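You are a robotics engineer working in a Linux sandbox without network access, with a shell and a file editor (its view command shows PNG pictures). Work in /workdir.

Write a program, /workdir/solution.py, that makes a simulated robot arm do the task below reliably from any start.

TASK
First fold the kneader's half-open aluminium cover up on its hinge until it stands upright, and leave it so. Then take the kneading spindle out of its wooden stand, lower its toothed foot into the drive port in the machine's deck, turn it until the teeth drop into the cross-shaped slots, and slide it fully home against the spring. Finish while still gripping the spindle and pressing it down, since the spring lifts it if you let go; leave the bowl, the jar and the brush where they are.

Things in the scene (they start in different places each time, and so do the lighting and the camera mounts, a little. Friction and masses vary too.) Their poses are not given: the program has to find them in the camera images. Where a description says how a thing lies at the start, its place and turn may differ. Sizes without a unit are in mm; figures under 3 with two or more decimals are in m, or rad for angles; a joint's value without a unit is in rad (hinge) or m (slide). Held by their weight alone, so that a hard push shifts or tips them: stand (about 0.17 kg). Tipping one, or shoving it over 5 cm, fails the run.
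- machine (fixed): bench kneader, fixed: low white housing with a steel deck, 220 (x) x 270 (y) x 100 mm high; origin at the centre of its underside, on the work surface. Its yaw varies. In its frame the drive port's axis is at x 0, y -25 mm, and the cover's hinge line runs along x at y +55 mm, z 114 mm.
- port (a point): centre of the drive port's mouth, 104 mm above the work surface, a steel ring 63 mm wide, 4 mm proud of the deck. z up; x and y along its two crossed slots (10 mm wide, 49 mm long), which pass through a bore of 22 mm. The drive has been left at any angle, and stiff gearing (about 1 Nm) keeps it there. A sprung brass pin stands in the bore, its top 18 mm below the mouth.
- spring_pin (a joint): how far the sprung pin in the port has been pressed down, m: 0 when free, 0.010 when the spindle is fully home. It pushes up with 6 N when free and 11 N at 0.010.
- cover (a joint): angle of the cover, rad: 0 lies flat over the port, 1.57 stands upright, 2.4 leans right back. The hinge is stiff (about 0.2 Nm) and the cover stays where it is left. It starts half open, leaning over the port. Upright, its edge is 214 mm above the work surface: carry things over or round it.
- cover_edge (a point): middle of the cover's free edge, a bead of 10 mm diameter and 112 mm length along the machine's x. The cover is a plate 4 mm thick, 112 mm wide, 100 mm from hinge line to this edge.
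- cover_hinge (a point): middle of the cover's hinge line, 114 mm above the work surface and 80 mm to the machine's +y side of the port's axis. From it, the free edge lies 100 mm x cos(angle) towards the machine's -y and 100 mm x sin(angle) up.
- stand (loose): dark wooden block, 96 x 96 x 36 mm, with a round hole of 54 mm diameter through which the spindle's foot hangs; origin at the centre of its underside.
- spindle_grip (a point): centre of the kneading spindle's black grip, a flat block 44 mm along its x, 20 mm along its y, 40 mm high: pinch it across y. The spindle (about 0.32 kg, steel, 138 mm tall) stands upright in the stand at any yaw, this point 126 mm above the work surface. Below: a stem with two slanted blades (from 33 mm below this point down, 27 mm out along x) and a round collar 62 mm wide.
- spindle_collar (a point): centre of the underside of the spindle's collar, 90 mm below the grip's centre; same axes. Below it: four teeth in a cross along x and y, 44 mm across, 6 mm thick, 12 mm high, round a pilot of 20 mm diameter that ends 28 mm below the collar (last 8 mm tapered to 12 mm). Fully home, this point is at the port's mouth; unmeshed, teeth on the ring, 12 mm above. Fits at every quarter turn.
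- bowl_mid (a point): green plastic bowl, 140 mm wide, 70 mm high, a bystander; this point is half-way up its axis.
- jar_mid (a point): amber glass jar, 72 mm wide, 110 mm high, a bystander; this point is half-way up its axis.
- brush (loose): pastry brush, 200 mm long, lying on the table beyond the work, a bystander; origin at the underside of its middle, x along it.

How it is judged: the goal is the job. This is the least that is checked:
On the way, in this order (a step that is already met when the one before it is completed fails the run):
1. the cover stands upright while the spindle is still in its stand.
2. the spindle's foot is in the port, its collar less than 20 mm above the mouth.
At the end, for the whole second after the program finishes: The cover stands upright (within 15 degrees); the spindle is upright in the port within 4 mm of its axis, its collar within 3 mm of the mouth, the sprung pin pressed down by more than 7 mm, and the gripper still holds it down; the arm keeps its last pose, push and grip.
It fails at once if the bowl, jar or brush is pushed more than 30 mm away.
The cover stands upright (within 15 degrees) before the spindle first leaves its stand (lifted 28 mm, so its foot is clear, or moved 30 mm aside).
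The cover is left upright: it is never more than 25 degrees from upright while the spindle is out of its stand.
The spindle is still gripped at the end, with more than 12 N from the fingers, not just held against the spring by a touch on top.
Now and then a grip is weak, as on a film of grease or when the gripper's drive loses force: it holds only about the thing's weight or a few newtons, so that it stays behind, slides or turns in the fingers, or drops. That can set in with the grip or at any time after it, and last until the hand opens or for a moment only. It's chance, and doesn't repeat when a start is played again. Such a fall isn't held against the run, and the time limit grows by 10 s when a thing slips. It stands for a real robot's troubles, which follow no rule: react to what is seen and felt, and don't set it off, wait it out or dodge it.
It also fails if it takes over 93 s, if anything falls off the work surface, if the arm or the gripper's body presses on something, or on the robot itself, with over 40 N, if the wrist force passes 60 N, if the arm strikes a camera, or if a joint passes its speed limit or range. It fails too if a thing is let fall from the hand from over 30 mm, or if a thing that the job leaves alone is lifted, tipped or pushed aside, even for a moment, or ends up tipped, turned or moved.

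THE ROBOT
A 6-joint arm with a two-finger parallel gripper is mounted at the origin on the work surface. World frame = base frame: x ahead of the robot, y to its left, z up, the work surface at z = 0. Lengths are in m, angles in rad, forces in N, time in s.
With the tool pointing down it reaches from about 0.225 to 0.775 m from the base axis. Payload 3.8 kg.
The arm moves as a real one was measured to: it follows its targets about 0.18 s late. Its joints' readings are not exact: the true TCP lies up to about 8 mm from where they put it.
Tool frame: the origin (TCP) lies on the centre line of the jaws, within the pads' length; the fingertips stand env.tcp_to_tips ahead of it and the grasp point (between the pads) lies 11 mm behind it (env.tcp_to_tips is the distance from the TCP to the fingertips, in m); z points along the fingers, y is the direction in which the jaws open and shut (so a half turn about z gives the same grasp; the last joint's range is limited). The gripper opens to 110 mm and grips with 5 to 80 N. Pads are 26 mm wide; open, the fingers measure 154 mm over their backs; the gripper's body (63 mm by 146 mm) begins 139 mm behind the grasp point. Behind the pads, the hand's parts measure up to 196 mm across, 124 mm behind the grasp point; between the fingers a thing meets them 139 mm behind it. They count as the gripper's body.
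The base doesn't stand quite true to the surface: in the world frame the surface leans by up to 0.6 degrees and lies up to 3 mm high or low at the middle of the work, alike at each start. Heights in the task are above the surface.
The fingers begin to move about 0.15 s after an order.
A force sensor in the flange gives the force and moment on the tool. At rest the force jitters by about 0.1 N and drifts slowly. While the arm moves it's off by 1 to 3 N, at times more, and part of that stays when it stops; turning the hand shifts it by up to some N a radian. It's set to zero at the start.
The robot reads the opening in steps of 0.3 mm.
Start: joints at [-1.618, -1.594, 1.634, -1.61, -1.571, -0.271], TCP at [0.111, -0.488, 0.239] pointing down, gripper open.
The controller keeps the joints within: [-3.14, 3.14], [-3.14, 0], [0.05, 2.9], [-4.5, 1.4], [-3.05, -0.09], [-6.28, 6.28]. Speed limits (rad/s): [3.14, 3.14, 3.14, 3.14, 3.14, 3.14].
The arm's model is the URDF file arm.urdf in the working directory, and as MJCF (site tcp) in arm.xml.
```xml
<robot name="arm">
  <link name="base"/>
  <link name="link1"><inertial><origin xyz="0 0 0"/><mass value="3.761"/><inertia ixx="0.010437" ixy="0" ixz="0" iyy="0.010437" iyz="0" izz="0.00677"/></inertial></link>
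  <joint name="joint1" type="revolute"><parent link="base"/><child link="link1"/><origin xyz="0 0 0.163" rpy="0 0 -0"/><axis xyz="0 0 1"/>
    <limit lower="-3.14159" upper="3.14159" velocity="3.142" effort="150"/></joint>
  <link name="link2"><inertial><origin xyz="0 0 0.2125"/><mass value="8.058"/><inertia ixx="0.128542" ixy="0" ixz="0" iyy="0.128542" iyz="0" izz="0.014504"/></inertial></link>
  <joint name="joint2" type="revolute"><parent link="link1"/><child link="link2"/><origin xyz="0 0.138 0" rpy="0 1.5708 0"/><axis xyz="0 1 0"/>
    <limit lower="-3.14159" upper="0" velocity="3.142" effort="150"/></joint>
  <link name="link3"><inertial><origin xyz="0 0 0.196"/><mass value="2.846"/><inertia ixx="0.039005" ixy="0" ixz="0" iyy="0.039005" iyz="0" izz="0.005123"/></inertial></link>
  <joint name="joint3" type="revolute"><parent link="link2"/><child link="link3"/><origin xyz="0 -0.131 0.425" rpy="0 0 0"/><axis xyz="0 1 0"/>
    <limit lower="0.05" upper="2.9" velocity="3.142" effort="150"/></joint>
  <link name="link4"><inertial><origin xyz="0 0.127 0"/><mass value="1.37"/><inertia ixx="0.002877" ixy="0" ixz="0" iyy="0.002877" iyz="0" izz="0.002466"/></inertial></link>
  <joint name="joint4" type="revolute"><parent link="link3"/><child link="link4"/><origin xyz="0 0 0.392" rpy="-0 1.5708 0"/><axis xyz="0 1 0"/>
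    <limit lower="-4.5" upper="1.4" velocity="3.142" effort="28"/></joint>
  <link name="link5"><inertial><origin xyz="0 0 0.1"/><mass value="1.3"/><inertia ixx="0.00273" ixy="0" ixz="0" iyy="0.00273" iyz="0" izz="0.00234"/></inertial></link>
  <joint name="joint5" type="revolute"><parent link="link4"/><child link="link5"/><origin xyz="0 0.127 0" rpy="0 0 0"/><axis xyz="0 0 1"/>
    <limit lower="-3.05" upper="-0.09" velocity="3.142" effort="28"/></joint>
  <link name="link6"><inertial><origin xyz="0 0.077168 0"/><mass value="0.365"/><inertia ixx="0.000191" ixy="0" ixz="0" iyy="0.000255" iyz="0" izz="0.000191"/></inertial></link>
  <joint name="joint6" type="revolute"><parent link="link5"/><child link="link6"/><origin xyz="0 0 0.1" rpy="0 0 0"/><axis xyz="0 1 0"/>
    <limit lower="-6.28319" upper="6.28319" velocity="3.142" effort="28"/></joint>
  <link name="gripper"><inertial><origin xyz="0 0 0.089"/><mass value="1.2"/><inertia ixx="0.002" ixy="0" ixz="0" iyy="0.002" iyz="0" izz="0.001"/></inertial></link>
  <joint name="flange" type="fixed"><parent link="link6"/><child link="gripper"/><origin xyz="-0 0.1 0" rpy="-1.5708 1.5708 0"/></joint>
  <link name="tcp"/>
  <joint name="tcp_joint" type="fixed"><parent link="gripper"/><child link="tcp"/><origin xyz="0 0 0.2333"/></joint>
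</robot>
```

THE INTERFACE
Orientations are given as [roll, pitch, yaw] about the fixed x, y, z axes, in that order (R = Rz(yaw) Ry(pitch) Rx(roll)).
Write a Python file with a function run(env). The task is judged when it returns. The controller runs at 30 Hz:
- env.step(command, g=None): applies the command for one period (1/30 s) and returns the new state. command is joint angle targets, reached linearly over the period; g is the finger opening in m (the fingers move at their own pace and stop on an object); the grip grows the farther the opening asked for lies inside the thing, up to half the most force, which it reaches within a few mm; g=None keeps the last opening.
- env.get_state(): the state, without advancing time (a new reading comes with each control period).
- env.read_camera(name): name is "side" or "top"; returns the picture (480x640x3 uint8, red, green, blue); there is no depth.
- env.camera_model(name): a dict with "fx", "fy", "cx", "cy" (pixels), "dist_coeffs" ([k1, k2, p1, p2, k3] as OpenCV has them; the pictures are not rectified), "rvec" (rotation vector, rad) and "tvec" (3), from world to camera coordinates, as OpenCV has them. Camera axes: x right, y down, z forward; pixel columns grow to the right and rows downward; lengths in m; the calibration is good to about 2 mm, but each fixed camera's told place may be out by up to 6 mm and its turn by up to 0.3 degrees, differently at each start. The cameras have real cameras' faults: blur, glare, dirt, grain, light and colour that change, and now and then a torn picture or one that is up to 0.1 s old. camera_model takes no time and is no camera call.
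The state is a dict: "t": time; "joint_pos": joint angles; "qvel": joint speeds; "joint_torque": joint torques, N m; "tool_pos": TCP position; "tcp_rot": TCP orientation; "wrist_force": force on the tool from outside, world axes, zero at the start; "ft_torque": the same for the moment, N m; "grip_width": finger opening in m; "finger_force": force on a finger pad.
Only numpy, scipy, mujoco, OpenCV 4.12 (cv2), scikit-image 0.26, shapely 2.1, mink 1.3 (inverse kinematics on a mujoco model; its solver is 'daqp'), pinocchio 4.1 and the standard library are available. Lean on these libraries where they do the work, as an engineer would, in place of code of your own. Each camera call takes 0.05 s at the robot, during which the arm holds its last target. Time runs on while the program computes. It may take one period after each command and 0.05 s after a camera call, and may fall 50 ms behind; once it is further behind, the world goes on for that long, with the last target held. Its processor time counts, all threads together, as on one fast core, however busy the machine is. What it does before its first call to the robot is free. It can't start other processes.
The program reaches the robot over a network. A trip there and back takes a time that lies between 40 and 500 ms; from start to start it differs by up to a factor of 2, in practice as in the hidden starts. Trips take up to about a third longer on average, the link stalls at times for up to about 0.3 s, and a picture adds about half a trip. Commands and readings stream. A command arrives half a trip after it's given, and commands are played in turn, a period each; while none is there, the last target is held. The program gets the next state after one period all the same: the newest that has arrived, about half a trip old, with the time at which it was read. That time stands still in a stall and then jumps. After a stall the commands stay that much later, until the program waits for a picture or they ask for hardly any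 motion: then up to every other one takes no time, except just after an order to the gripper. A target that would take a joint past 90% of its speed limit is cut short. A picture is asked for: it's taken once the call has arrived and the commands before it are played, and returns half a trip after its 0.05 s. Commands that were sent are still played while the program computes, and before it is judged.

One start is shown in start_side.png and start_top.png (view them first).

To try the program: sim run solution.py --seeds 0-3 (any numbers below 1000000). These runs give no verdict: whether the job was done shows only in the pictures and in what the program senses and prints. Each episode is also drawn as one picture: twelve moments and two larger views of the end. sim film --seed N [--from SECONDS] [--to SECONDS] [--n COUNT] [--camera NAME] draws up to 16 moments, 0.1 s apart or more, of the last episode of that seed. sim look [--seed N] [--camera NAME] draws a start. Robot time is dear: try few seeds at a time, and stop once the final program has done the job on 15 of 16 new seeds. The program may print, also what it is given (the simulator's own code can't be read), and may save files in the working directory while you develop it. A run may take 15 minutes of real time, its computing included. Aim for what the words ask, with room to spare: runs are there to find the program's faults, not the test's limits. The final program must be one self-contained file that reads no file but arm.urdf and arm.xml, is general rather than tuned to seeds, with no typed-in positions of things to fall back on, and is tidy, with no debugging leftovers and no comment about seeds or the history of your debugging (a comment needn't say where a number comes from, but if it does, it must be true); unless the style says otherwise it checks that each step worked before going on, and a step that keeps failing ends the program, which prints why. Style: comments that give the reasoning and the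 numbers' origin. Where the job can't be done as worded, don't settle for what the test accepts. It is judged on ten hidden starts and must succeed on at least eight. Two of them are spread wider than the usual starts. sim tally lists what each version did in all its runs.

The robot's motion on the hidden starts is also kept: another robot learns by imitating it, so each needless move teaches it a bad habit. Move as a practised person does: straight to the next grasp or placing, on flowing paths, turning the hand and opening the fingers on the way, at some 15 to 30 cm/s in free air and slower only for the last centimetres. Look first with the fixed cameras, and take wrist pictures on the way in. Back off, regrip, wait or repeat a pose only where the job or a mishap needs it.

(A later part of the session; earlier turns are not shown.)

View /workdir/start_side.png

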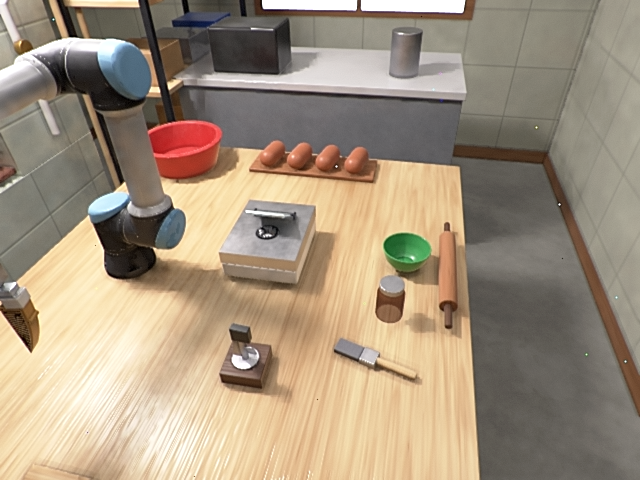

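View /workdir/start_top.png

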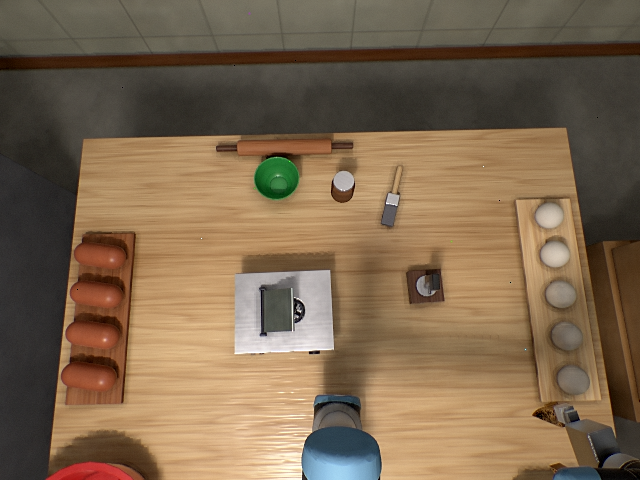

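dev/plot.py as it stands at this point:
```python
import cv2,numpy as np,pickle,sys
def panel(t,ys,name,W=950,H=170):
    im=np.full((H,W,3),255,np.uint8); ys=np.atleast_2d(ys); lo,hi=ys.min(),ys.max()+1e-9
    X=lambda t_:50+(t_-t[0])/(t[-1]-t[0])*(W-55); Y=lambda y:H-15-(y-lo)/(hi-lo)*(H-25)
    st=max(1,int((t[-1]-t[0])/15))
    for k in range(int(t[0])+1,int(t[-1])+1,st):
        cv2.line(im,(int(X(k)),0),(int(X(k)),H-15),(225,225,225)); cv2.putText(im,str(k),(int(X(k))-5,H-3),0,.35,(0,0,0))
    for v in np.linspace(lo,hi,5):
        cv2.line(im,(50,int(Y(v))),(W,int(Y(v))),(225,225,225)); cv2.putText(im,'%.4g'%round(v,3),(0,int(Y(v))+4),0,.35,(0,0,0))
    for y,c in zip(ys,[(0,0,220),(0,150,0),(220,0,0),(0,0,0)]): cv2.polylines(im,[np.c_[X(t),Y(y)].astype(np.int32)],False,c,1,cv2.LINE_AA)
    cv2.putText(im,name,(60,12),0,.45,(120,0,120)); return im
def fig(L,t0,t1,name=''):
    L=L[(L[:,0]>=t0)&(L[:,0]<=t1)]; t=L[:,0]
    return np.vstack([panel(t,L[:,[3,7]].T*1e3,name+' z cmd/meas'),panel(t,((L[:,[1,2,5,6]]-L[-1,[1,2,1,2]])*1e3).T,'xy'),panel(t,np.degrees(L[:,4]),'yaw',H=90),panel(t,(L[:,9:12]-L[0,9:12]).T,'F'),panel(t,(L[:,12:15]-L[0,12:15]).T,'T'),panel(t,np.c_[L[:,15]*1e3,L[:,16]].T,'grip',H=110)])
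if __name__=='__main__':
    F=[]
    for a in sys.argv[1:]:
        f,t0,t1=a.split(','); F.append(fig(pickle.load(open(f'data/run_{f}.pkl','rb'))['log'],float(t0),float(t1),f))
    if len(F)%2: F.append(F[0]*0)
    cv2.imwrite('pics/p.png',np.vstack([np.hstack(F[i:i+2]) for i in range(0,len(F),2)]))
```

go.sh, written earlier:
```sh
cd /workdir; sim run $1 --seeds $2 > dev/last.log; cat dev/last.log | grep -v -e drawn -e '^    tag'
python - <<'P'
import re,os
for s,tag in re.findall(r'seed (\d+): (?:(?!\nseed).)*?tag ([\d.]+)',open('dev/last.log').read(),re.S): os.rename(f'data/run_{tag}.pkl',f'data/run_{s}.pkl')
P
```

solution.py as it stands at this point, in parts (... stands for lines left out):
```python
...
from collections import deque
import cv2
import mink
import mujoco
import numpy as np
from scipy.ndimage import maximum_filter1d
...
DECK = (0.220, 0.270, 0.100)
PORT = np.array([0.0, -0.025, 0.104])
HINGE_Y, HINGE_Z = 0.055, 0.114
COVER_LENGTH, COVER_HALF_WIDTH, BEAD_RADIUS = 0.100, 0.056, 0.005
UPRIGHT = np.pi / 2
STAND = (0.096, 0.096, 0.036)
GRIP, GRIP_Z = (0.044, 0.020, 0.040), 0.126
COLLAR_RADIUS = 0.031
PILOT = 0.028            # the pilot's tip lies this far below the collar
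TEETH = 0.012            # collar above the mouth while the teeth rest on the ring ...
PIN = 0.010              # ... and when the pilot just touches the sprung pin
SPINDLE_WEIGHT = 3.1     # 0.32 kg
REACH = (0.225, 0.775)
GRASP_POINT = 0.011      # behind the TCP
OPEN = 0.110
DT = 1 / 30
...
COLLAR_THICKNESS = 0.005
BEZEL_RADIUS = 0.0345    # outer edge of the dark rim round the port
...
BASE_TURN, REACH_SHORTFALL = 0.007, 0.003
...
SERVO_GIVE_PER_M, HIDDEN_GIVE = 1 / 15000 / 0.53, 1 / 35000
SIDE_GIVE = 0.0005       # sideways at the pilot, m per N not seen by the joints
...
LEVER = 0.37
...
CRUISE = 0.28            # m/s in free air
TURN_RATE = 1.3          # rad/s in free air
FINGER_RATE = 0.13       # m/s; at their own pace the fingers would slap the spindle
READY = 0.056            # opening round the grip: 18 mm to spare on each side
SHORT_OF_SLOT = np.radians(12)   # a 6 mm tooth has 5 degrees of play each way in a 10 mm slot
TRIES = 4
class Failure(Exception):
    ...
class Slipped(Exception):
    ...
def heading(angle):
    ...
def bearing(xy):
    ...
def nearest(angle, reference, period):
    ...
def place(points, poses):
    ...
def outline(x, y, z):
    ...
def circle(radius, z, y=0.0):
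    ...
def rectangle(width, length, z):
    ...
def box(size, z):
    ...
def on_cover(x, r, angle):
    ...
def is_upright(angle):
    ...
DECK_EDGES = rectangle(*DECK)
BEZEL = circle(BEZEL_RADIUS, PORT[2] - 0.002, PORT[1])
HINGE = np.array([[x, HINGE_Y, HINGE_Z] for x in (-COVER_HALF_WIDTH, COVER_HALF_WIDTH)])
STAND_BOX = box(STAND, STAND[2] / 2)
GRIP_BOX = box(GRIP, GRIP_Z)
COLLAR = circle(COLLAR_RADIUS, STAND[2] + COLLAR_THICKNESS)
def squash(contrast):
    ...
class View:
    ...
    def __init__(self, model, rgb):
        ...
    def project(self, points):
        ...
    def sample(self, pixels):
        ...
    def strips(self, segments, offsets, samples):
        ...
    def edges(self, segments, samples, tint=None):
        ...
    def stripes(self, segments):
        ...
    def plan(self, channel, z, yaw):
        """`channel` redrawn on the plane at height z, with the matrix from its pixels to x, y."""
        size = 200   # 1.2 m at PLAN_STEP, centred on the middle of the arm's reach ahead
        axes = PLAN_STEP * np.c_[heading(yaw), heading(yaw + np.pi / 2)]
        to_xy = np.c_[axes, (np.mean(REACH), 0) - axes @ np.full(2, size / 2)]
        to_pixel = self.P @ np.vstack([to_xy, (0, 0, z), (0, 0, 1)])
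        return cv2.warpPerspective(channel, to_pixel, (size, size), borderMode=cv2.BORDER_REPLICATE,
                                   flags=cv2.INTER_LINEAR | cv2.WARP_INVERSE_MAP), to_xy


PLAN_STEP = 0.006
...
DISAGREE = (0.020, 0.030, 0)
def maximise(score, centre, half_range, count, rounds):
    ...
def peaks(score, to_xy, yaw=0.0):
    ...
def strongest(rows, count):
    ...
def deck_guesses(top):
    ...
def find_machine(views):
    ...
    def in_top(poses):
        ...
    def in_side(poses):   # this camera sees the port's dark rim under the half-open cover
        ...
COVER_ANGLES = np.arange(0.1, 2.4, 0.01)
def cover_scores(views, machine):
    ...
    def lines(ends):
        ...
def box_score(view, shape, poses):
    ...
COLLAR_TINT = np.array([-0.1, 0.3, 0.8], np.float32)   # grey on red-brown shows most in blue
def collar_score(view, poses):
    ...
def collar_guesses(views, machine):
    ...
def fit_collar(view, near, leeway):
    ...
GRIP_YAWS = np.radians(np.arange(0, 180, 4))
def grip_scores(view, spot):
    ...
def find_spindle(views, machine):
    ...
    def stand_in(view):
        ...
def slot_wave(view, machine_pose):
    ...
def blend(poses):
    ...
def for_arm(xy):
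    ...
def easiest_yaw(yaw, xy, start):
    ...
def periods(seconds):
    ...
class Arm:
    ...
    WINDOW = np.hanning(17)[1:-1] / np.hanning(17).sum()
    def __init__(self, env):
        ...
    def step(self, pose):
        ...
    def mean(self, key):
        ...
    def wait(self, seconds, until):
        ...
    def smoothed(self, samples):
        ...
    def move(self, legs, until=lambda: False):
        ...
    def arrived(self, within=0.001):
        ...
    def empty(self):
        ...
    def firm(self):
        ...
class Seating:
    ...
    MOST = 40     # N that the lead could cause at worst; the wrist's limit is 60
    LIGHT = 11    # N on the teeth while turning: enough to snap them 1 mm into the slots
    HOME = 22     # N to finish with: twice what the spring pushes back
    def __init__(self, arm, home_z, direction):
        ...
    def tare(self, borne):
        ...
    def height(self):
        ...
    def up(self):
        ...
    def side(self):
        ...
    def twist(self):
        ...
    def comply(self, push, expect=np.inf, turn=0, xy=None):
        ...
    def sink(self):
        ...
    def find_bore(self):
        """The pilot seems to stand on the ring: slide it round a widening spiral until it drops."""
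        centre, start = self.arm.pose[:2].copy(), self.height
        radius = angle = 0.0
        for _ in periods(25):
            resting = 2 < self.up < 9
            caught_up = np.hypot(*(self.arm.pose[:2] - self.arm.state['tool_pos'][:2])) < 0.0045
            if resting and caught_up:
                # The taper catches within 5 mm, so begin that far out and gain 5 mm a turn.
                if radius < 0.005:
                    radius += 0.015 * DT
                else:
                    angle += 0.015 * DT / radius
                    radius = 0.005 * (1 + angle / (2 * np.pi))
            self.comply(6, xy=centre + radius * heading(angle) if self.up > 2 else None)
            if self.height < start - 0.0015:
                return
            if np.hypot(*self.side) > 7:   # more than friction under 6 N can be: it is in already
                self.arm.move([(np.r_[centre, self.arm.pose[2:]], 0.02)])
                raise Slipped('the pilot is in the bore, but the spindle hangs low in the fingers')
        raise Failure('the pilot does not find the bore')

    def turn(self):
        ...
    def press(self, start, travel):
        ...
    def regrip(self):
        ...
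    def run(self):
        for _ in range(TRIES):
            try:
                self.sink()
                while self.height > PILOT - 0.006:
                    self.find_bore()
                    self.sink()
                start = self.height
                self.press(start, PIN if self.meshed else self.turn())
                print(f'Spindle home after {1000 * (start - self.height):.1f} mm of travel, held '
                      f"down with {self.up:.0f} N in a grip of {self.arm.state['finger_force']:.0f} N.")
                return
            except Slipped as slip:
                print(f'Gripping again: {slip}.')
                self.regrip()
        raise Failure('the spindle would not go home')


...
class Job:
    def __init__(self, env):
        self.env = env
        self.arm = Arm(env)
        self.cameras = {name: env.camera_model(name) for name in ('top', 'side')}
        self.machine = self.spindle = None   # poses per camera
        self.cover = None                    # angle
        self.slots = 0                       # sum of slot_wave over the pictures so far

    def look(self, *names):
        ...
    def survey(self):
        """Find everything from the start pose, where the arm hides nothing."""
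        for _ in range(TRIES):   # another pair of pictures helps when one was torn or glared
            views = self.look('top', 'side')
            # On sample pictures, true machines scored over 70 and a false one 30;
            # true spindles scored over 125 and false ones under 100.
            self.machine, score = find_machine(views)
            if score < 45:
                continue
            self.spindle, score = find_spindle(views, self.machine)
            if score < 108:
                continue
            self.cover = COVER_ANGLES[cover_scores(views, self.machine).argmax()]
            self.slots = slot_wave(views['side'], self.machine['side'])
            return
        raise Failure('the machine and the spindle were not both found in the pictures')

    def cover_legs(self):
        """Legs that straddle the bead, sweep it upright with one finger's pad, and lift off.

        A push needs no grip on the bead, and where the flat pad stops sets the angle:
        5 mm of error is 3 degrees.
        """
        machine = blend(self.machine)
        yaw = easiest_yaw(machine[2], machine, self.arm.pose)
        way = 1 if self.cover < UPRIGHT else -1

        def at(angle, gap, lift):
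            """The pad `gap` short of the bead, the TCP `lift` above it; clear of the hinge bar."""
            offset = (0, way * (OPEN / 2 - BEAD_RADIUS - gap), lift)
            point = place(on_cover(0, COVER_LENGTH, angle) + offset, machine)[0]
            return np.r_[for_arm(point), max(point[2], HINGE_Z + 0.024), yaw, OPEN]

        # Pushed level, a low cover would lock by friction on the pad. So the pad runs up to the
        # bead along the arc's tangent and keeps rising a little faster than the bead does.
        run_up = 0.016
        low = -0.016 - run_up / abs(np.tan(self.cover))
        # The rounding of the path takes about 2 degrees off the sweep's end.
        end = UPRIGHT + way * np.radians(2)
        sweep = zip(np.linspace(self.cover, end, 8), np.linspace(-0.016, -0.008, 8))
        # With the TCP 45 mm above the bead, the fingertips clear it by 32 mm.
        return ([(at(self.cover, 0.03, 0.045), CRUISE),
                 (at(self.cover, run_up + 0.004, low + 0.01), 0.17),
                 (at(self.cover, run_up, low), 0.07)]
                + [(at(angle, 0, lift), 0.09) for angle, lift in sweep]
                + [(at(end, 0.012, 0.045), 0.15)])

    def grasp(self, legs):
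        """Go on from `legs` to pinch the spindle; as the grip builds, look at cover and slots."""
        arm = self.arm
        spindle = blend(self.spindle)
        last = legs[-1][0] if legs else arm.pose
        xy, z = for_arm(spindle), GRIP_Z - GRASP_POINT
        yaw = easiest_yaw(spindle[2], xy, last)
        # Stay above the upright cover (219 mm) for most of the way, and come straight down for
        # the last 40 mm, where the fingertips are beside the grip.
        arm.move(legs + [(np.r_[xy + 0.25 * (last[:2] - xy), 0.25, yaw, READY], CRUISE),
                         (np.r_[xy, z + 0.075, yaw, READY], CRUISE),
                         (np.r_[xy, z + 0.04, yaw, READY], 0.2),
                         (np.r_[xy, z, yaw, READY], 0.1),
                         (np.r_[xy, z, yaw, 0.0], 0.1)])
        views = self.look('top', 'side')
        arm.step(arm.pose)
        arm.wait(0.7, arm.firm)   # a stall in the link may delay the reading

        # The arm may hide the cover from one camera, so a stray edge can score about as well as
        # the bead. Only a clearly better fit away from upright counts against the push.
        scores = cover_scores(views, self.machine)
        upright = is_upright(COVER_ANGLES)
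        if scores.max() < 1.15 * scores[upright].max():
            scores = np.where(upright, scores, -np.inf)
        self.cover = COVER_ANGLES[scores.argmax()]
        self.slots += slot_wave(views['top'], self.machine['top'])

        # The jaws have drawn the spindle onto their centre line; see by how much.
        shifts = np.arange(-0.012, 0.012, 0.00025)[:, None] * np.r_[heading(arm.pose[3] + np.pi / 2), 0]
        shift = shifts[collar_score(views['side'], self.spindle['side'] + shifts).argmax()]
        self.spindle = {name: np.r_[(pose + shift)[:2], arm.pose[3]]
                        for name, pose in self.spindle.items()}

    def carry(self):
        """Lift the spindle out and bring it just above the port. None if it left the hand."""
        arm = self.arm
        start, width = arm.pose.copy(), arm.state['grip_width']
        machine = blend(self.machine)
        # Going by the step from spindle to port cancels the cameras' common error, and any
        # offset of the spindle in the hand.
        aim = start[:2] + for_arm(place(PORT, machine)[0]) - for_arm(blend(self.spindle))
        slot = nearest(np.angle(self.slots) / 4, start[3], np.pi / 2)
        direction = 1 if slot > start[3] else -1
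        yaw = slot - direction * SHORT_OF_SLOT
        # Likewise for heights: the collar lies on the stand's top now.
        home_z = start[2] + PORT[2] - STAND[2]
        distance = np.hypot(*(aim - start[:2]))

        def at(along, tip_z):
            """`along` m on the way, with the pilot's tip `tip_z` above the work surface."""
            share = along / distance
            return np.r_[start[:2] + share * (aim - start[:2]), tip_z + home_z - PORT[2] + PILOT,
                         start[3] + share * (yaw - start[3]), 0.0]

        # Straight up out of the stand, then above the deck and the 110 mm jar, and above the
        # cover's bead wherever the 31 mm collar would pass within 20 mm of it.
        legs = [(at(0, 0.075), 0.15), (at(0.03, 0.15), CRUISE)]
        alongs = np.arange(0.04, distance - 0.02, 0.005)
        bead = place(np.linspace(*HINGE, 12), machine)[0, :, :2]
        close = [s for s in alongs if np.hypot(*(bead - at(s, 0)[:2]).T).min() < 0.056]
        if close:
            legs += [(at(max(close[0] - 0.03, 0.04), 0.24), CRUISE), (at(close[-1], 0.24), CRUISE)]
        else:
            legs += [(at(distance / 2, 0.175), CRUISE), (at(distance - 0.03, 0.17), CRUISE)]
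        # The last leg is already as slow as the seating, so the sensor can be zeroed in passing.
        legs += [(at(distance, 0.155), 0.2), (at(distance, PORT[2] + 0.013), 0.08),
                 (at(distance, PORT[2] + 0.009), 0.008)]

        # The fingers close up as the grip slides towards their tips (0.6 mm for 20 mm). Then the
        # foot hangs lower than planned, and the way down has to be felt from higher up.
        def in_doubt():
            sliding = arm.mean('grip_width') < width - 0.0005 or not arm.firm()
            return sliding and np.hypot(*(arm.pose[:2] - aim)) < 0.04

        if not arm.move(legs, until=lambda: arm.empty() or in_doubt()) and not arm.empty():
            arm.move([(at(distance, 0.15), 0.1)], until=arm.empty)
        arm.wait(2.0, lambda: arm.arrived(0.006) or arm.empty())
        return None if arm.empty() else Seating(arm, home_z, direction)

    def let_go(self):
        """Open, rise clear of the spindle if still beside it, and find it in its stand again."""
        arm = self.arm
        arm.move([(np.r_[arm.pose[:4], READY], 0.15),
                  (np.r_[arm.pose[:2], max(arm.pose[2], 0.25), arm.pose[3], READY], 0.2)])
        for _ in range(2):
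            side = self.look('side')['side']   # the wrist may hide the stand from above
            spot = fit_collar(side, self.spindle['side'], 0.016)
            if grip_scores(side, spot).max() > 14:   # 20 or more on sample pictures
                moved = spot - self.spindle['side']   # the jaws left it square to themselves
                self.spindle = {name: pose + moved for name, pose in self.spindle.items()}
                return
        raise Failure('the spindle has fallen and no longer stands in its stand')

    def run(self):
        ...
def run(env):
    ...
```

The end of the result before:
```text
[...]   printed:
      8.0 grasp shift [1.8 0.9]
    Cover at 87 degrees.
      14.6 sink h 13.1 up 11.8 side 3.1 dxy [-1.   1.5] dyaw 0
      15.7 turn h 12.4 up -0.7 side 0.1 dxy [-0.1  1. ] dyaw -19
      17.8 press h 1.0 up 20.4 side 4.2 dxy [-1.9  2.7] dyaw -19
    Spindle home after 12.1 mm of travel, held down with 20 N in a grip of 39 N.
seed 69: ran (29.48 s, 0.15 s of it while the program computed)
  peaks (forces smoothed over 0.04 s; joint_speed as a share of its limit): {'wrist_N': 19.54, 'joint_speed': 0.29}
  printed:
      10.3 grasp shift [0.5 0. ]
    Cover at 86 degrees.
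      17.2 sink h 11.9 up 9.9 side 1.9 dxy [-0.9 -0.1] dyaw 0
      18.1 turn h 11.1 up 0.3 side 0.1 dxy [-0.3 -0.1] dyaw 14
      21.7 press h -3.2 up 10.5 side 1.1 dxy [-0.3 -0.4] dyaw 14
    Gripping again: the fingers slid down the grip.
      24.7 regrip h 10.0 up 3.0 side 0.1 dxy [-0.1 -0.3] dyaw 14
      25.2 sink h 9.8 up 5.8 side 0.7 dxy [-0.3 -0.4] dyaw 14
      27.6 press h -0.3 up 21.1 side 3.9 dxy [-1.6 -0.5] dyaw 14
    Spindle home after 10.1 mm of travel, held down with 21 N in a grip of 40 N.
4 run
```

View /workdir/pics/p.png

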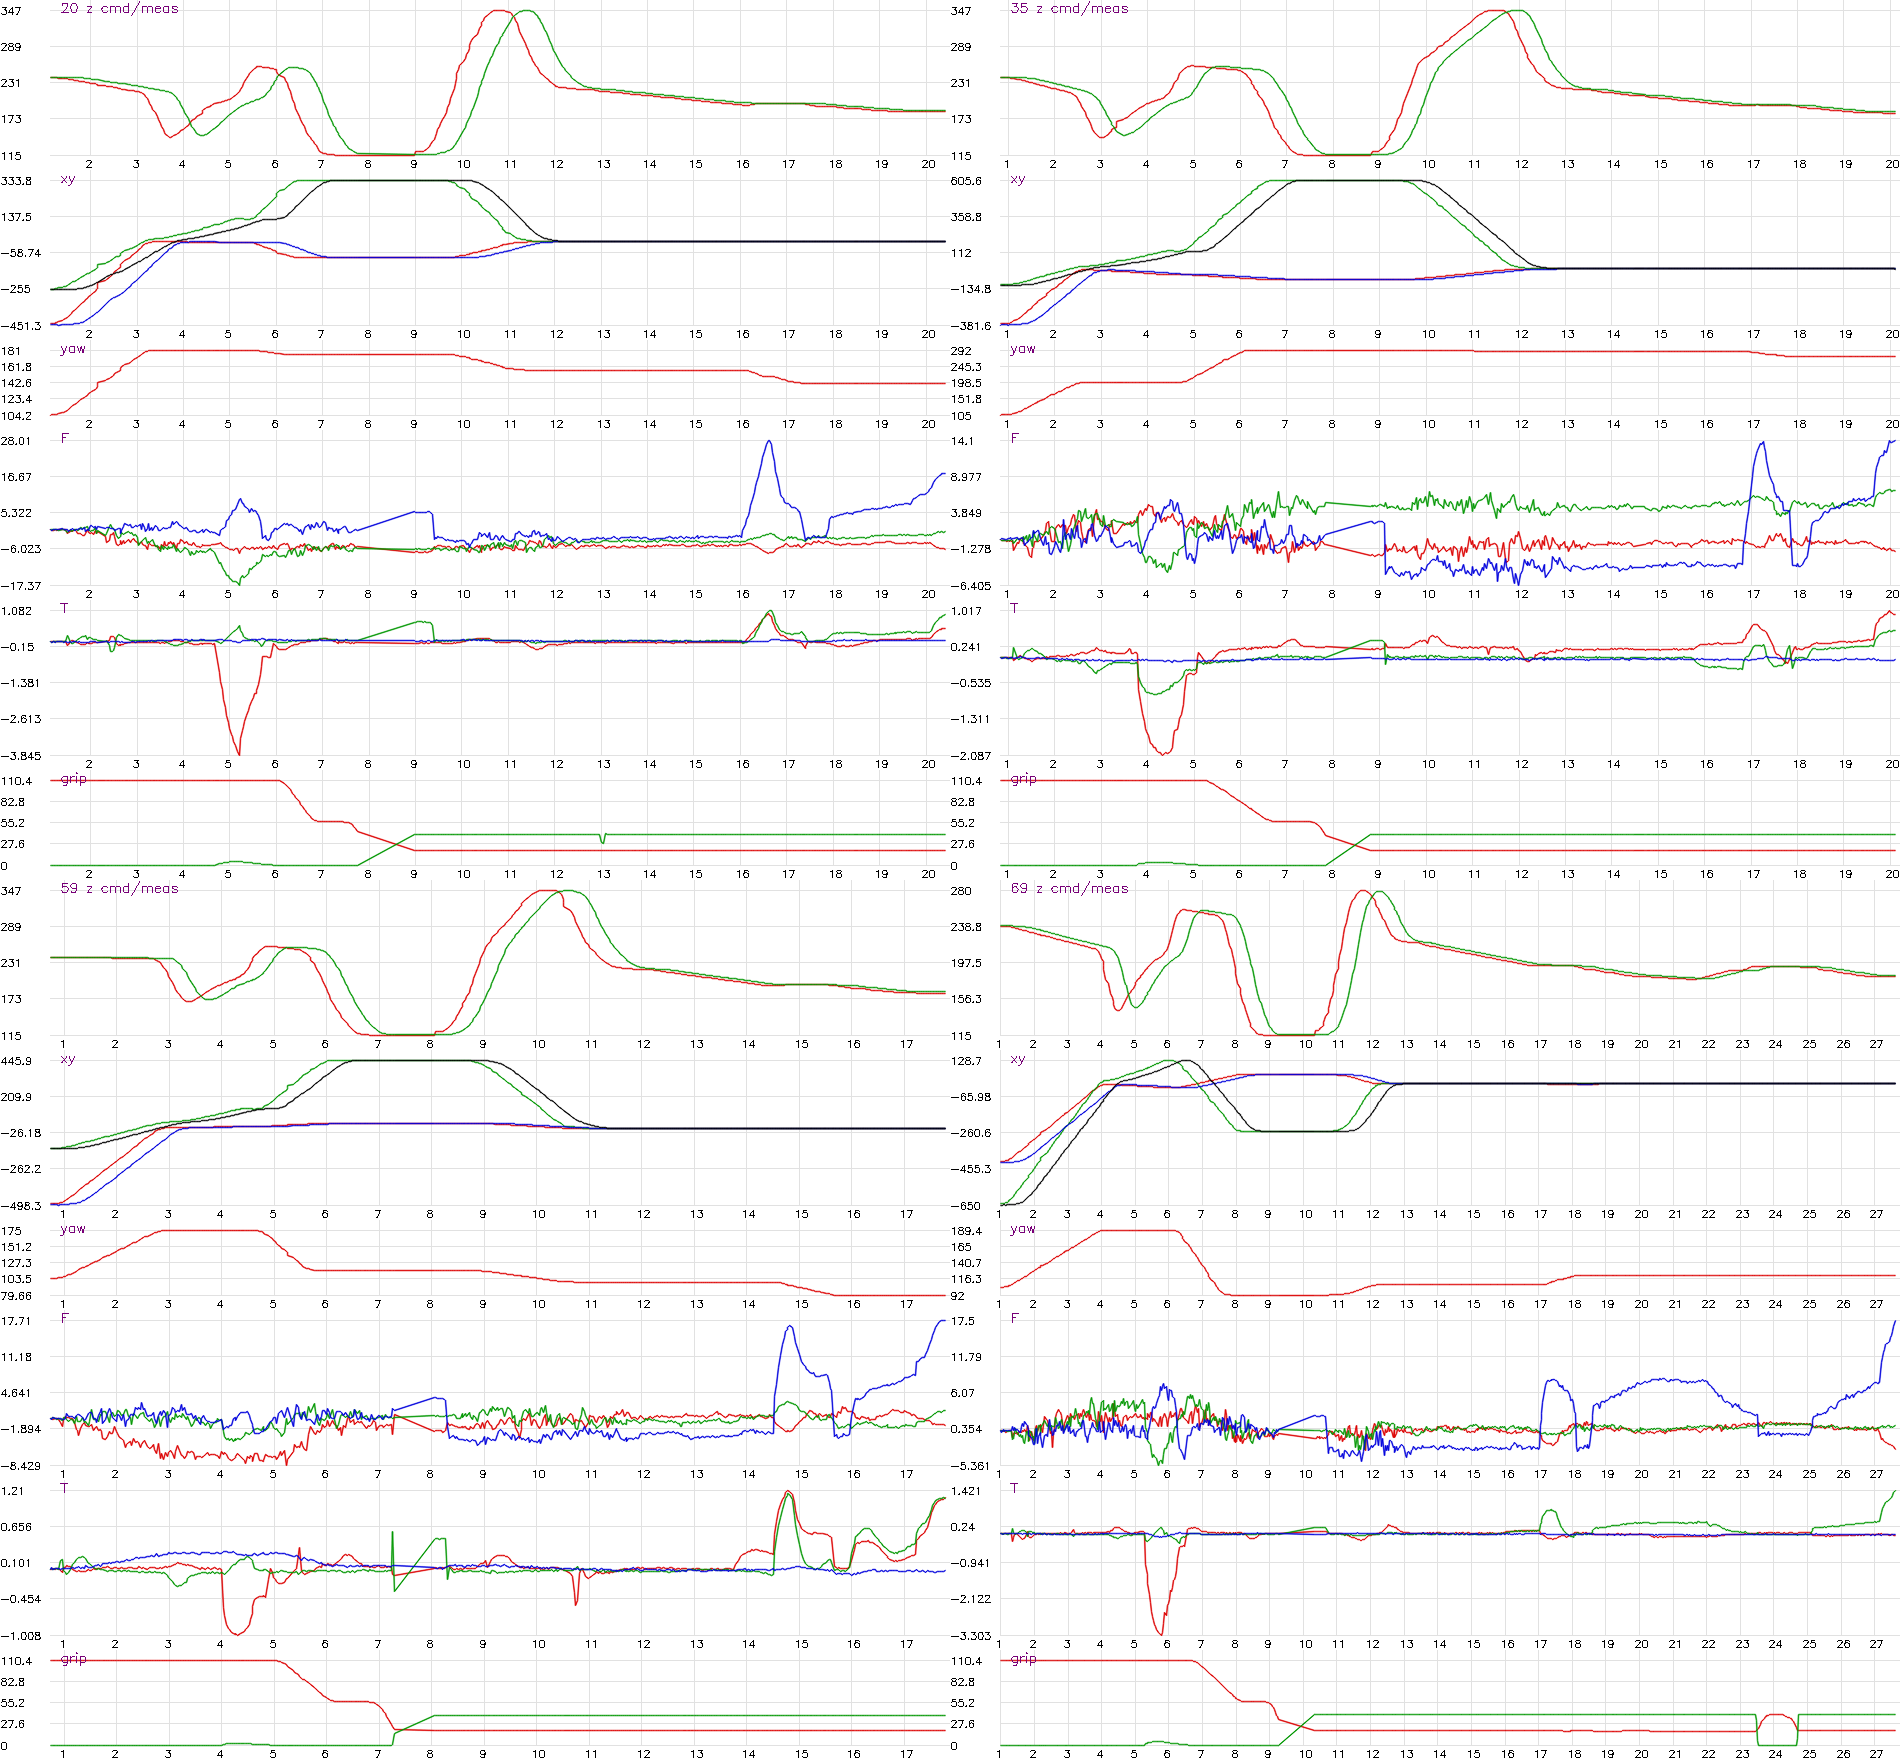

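```bash
cd /workdir; python - <<'E'
s=open('solution.py').read()
def rep(a,b):
    global s
    assert s.count(a)==1,(s.count(a),a); s=s.replace(a,b)
rep("low = -0.016 - run_up","low = -0.020 - run_up")
rep("np.linspace(-0.016, -0.008, 8)","np.linspace(-0.020, -0.008, 8)")
rep("# The rounding of the path takes about 2 degrees off the sweep's end.","# The path's rounding and the pad's give take about 3 degrees off the sweep's end.")
rep("way * np.radians(2)","way * np.radians(3)")
open('solution.py','w').write(s)
E
cat > dev/inj.py <<'E'
import sys
s=open('/workdir/solution.py').read()
def rep(a,b):
    global s
    assert s.count(a)==1,(s.count(a),a); s=s.replace(a,b)
for k in sys.argv[1:]:
    k,*v=k.split('=')
    if k=='aim': rep("        slot = nearest(","        aim = aim + np.array([%s])/1e3\n        slot = nearest("%v[0])
    if k=='slot': rep("yaw = slot - direction * SHORT_OF_SLOT","yaw = slot - direction * np.radians(%s)"%v[0])
    if k=='cover': rep("end = UPRIGHT + way * np.radians(3)","end = UPRIGHT + way * np.radians(3 if hasattr(self,'x') else %s); self.x=1"%v[0])
    if k=='low':
        rep("GRIP_Z - GRASP_POINT\n","GRIP_Z - GRASP_POINT + %s/1e3\n"%v[0]); rep("home_z = start[2] + PORT","home_z = start[2] - %s/1e3 + PORT"%v[0])
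        if float(v[0])>13: rep("arm.state['grip_width']\n        machine","0.019\n        machine")
open('/workdir/dev/ex.py','w').write(s+open('/workdir/dev/wrap.py').read())
E
python dev/inj.py aim=8,0 cover=-25; bash dev/go.sh dev/ex.py 24
python dev/inj.py aim=-3,-9 slot=0 cover=25; bash dev/go.sh dev/ex.py 25
python dev/inj.py low=12 slot=-15; bash dev/go.sh dev/ex.py 26
python dev/inj.py low=22; bash dev/go.sh dev/ex.py 27
python dev/plot.py 24,18,60 25,18,60 26,12,60 27,12,60
```

View /workdir/pics/p.png

```text
seed 24: ran (33.81 s, 0.1 s of it while the program computed)
  peaks (forces smoothed over 0.04 s; joint_speed as a share of its limit): {'wrist_N': 25.47, 'joint_speed': 0.29}
  printed:
      7.8 grasp shift [-2.1  1.4]
    Cover at 64 degrees.
    Trying again: the cover is not upright.
      16.1 grasp shift [-1.5  1. ]
    Cover at 92 degrees.
      21.4 sink h 28.4 up 12.3 side 2.1 dxy [-0.7  0.3] dyaw 0
      25.8 find_bore h 26.9 up 0.1 side 0.0 dxy [-7.   2.6] dyaw 0
      28.1 sink h 12.6 up 12.8 side 2.4 dxy [-8.3  1.7] dyaw 0
      29.2 turn h 11.8 up 0.0 side 0.8 dxy [-7.6  1.2] dyaw -15
      31.9 press h 0.5 up 19.9 side 4.0 dxy [-9.   1.9] dyaw -15
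    Spindle home after 12.0 mm of travel, held down with 20 N in a grip of 40 N.
1 run
seed 25: ran (36.6 s, 0.11 s of it while the program computed)
  peaks (forces smoothed over 0.04 s; joint_speed as a share of its limit): {'wrist_N': 26.72, 'joint_speed': 0.35}
  printed:
      10.5 grasp shift [-0.2  0.5]
    Cover at 111 degrees.
    Trying again: the cover is not upright.
      19.2 grasp shift [-0.4  0.9]
    Cover at 91 degrees.
      24.1 sink h 27.8 up 10.4 side 1.3 dxy [-0.5  0.3] dyaw 0
      27.2 find_bore h 26.2 up 1.0 side 1.2 dxy [-0.8  7. ] dyaw 0
      30.7 sink h 9.9 up 5.5 side 0.9 dxy [1.2 9.7] dyaw 0
      31.7 turn h 9.1 up 8.1 side 1.7 dxy [ 2.3 10.2] dyaw -15
      34.6 press h -0.5 up 22.5 side 3.8 dxy [ 1.6 10.8] dyaw -9
    Spindle home after 10.4 mm of travel, held down with 22 N in a grip of 40 N.
1 run
seed 26: ran (45.12 s, 0.09 s of it while the program computed)
  peaks (forces smoothed over 0.04 s; joint_speed as a share of its limit): {'wrist_N': 30.25, 'joint_speed': 0.33}
  printed:
      11.3 grasp shift [-3.2  2.5]
    Cover at 88 degrees.
      15.6 sink h 38.4 up 7.2 side 1.2 dxy [-0.5 -0.2] dyaw 0
      15.9 find_bore h 36.6 up 1.0 side 1.6 dxy [-0.8  0.6] dyaw 0
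      18.1 sink h 23.6 up 12.3 side 3.3 dxy [-2.8  4. ] dyaw 0
      43.1 find_bore h 24.0 up 9.7 side 4.6 dxy [0.9 4.5] dyaw 0
    Stopped: the pilot does not find the bore.
1 run
seed 27: ran (29.22 s, 0.12 s of it while the program computed)
  peaks (forces smoothed over 0.04 s; joint_speed as a share of its limit): {'wrist_N': 28.29, 'joint_speed': 0.3}
  printed:
      10.0 grasp shift [ 3.2 -0.6]
    Cover at 87 degrees.
      18.9 sink h 33.8 up 11.1 side 2.8 dxy [-1.4 -0.1] dyaw 0
      20.9 find_bore h 33.9 up 7.0 side 1.9 dxy [1.1 0.4] dyaw 0
    Gripping again: the pilot is in the bore, but the spindle hangs low in the fingers.
      23.5 regrip h 12.0 up 3.2 side 0.1 dxy [-0.2 -0. ] dyaw 0
      23.9 sink h 11.8 up 8.7 side 1.4 dxy [-0.7  0.1] dyaw 0
      24.9 turn h 11.2 up 0.1 side 0.3 dxy [-0.5  0.2] dyaw -16
      27.4 press h -0.3 up 21.6 side 4.7 dxy [-3.3  0.8] dyaw -16
    Spindle home after 12.2 mm of travel, held down with 22 N in a grip of 40 N.
1 run
```

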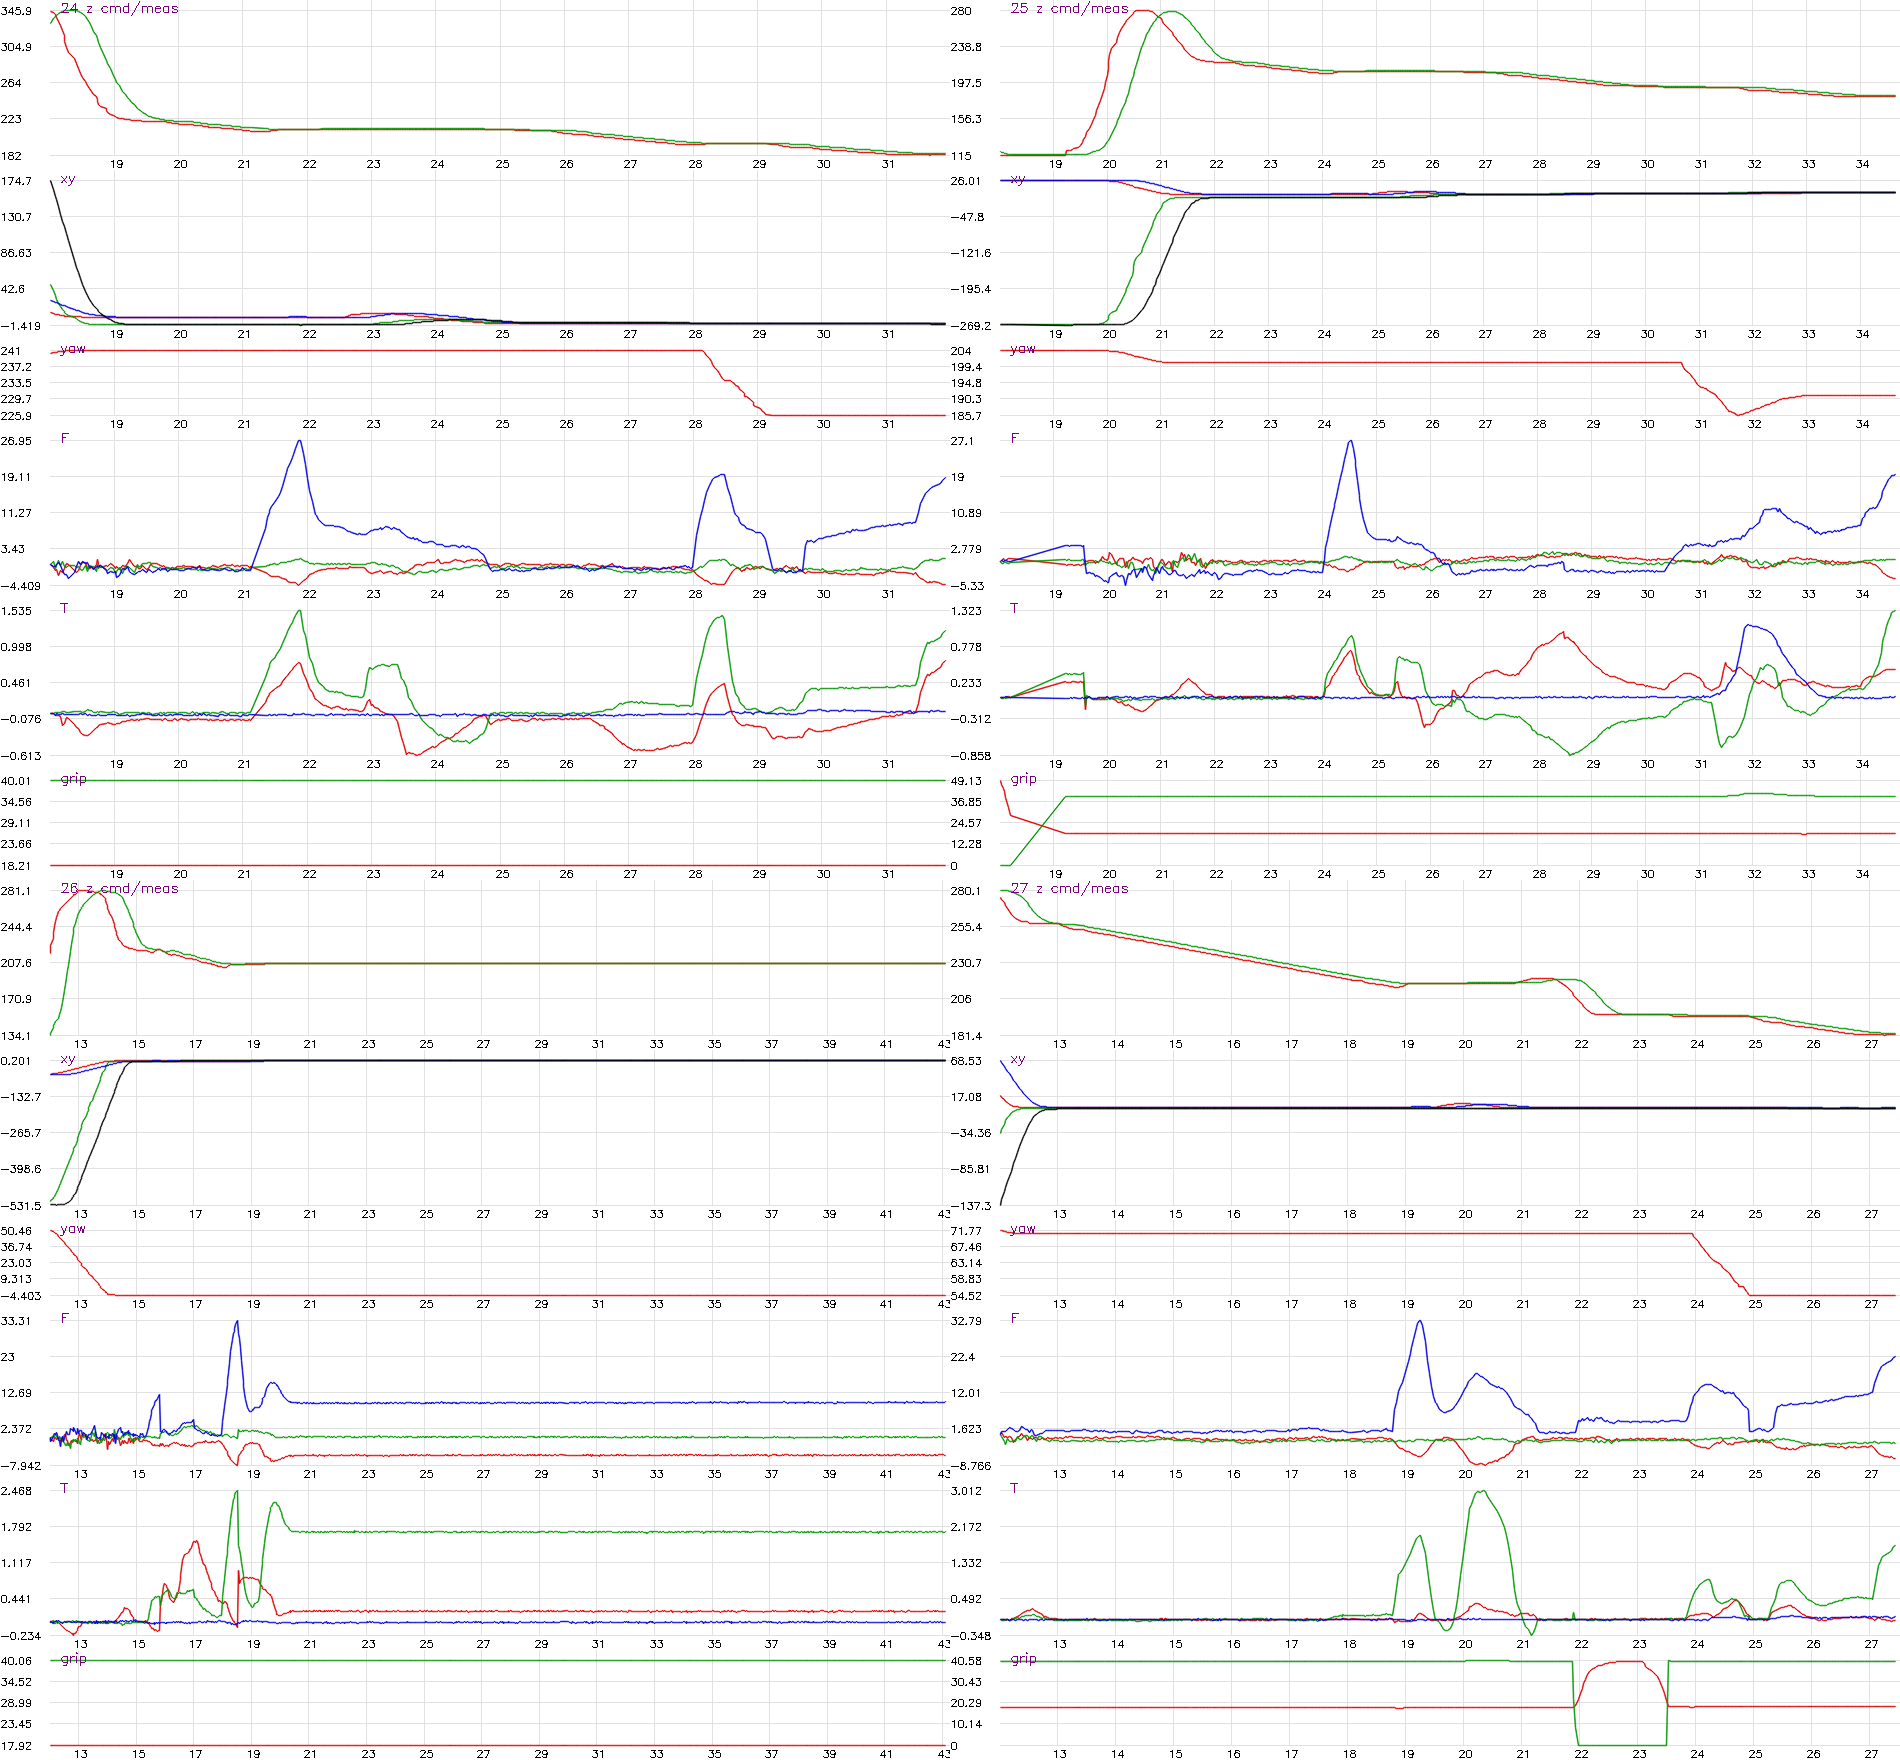

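```bash
cd /workdir; python - <<'E'
s=open('solution.py').read()
def rep(a,b):
    global s
    assert s.count(a)==1,(s.count(a),a); s=s.replace(a,b)
def between(a,b,new):
    global s
    i=s.index(a); j=s.index(b,i); s=s[:i]+new+s[j:]
rep('''        radius = angle = 0.0
        for _ in periods(25):
            resting = 2 < self.up < 9
''','''        for _ in periods(1.2):   # let the landing's force die down before sliding
            self.comply(6, xy=centre)
        radius = angle = 0.0
        for _ in periods(25):
            resting = self.up > 2
''')
rep("if self.up > 2 else None)","if resting else None)")
rep("            if np.hypot(*self.side) > 7:   # more than friction under 6 N can be: it is in already","            # Sliding on the ring takes 2 to 3 N. Twice that means that the bore already holds it.\n            if np.hypot(*self.side) > 6.5:")
rep('''                while self.height > PILOT - 0.006:
''','''                # Resting far above the teeth's height: on the ring's face, until it has gone 10 mm in.
                too_high = max(PILOT - 0.006, self.height - 0.010)
                while self.height > too_high:
''')
rep("size = 200   # 1.2 m","size = 220   # 1.3 m")
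rep("PORT[2] + 0.013), 0.08)","PORT[2] + 0.011), 0.08)"); rep("PORT[2] + 0.009), 0.008)","PORT[2] + 0.007), 0.008)")
between("        # The jaws have drawn","        self.spindle = {name: np.r_[(pose + shift)",'''        # The jaws have drawn the spindle onto their centre line; see by how much, unless the
        # upright cover now hides most of the collar.
        shifts = np.arange(-0.012, 0.012, 0.00025)[:, None] * np.r_[heading(yaw + np.pi / 2), 0]
        scores = collar_score(views['side'], self.spindle['side'] + shifts)
        shift = shifts[scores.argmax()] if scores.max() > 0.6 * self.bare_collar else 0
''')
rep("np.r_[(pose + shift)[:2], arm.pose[3]]\n                        for name","np.r_[(pose + shift)[:2], yaw] for name")
rep("        self.cover = None                    # angle\n","        self.cover = None                    # angle\n        self.bare_collar = None              # the collar's score in the first side picture\n")
rep("            self.slots = slot_wave(views['side']","            self.bare_collar = collar_score(views['side'], self.spindle['side'])[0]\n            self.slots = slot_wave(views['side']")
rep('''            spot = fit_collar(side, self.spindle['side'], 0.016)
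''','''            spot, _ = maximise(lambda poses: collar_score(side, poses) + box_score(side, GRIP_BOX, poses),
                               self.spindle['side'], (0.018, 0.018, 0), (13, 13, 1), 4)
''')
open('solution.py','w').write(s)
E
cat > dev/kin.py <<'E'
import sys; sys.path.insert(0,'.')
import numpy as np, mujoco, solution as S
from scipy.spatial.transform import Rotation as Rot
class Env:
    def __init__(s):
        s.m=mujoco.MjModel.from_xml_path('arm.xml'); s.d=mujoco.MjData(s.m); s.q=np.array([-1.618,-1.594,1.634,-1.61,-1.571,-.271]); s.g=.11; s.L=[]
    def get_state(s):
        s.d.qpos[:]=s.q; mujoco.mj_kinematics(s.m,s.d); R=s.d.site_xmat[0].reshape(3,3)
        return dict(joint_pos=s.q,tool_pos=s.d.site_xpos[0].copy(),tcp_rot=Rot.from_matrix(R).as_euler('xyz'),grip_width=max(s.g,.018),finger_force=40,wrist_force=np.zeros(3),ft_torque=np.zeros(3))
    def step(s,q,g=None):
        s.q=q; s.g=s.g if g is None else g; st=s.get_state(); s.L.append(np.r_[q,st['tool_pos'],st['tcp_rot'][2],s.g]); return st
    def camera_model(s,n): return None
class Stop(Exception): pass
def boxd(p,lo,hi): return np.linalg.norm(np.maximum(np.maximum(lo-p,p-hi),0),axis=-1)
rng=np.random.default_rng(0); out=[]
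while len(out)<150:
    sg=rng.choice([-1,1]); M=np.array([rng.uniform(.32,.7),sg*rng.uniform(0,.42),rng.uniform(-.7,.7)]); P=np.array([rng.uniform(.32,.7),-sg*rng.uniform(0,.42),rng.uniform(0,np.pi)]); th=rng.uniform(.4,1.15)
    loc=lambda p:np.concatenate([(p[...,:2]-S.for_arm(M))@np.array([[np.cos(M[2]),-np.sin(M[2])],[np.sin(M[2]),np.cos(M[2])]]),p[...,2:]],-1)
    if boxd(loc(P*[1,1,0]),[-.11,-.135,0],[.11,.135,1])<.06 or max(np.hypot(*M[:2]),np.hypot(*P[:2]))>.75: continue
    e=Env(); J=S.Job(e); J.machine={n:M for n in('top','side')}; J.spindle={n:P for n in('top','side')}; J.cover=th; J.slots=np.exp(1j*rng.uniform(0,7))
    def look(*a): raise Stop
    J.look=look; legs=J.cover_legs(); n0=len(J.arm.smoothed(np.zeros((1,5))))
    try: J.grasp(legs)
    except Stop: pass
    k=len(e.L); J.carry(); L=np.array(e.L); T=L[:,6:9]
    def fingers(L):
        x=np.c_[np.cos(L[:,9]),np.sin(L[:,9]),0*L[:,9]]; y=np.c_[-x[:,1],x[:,0],x[:,2]]
        return np.stack([L[:,6:9]+a*x+b*(L[:,10:11]/2+t)*y+[0,0,h] for a in(-.013,0,.013) for b in(-1,1) for t,h in((0,-.008),(.006,-.008),(.02,.03),(.04,.09))],1)
    a=np.linspace(0,6.3,16); ring=lambda r,z:np.c_[r*np.cos(a),r*np.sin(a),0*a+z]
    sp=loc(T[k:,None]+np.vstack([ring(.008,-.107),ring(.022,-.091),ring(.031,-.079),ring(.028,-.05),ring(.028,-.022)]))
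    cov=[-.066,.05,.1],[.066,.06,.219]; F=loc(fingers(L)); top=np.argmax((T[:,2]>.245)&(np.arange(len(T))>np.argmin(np.where(np.arange(len(T))<k-45,T[:,2]+(np.hypot(*loc(T)[:,:2].T)>.15),9))))
    far=np.hypot(*loc(T[k:])[:,:2].T)>.06
    v=np.linalg.norm(np.diff(T,axis=0),axis=1).max()*30
    out.append([boxd(sp,*cov).min(),boxd(F[top+3:],*cov).min(),boxd(sp[far],[-.11,-.135,0],[.11,.135,.104]).min(),boxd(F[:top],[-.066,.05,0],[.066,.06,.12]).min(),np.abs(np.diff(L[:,:6],axis=0)).max()*30,v,L[:,2].min(),L[:,2].max(),np.abs(L[:,5]).max(),np.linalg.norm(T[-1]-J.arm.pose[:3])])
o=np.array(out); np.set_printoptions(suppress=True,precision=4,linewidth=200)
print('spindle-cover finger-cover spindle-deck finger-hinge qd v q3min q3max q6 ikerr'); print(o.min(0)); print(o.max(0))
E
python dev/kin.py; python dev/inj.py low=12 slot=-15; bash dev/go.sh dev/ex.py 26;  python dev/inj.py aim=-9,7; bash dev/go.sh dev/ex.py 22
```

```text
spindle-cover finger-cover spindle-deck finger-hinge qd v q3min q3max q6 ikerr
[0.0205 0.0265 0.0455 0.011  0.5692 0.28   0.4086 1.6348 0.2709 0.    ]
[0.0447 0.0331 0.1334 0.0704 1.7592 0.28   1.6523 2.2478 4.0409 0.    ]
seed 26: ran (29.6 s, 0.12 s of it while the program computed)
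  peaks (forces smoothed over 0.04 s; joint_speed as a share of its limit): {'wrist_N': 30.17, 'joint_speed': 0.33}
  printed:
      11.4 grasp shift [-3.2  2.5]
    Cover at 88 degrees.
      15.5 sink h 37.9 up 10.1 side 1.1 dxy [-0.3 -0.2] dyaw 0
      16.8 find_bore h 34.2 up 0.6 side 3.0 dxy [-0.9  1.8] dyaw 0
      18.6 sink h 23.5 up 12.8 side 3.5 dxy [-2.8  4. ] dyaw 0
      24.8 turn h 22.6 up -1.8 side 0.1 dxy [-0.7  7.3] dyaw -79
      27.6 press h 11.0 up 19.8 side 3.5 dxy [-2.2  7.1] dyaw -79
    Spindle home after 12.4 mm of travel, held down with 20 N in a grip of 40 N.
1 run
seed 22: ran (26.63 s, 0.12 s of it while the program computed)
  peaks (forces smoothed over 0.04 s; joint_speed as a share of its limit): {'wrist_N': 25.34, 'joint_speed': 0.2}
  printed:
      7.9 grasp shift [ 0.  -0.2]
    Cover at 90 degrees.
      12.8 sink h 28.8 up 9.9 side 1.0 dxy [-0.2  0.4] dyaw 0
      19.3 find_bore h 27.3 up -0.6 side 0.1 dxy [ 8.  -4.9] dyaw 0
      21.5 sink h 12.9 up 9.0 side 1.6 dxy [ 7.7 -4.3] dyaw 0
      22.4 turn h 12.3 up -0.6 side 0.1 dxy [ 8.1 -5. ] dyaw -16
      24.8 press h 0.8 up 20.9 side 4.2 dxy [ 7.4 -3.4] dyaw -16
    Spindle home after 12.1 mm of travel, held down with 21 N in a grip of 40 N.
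1 run
```

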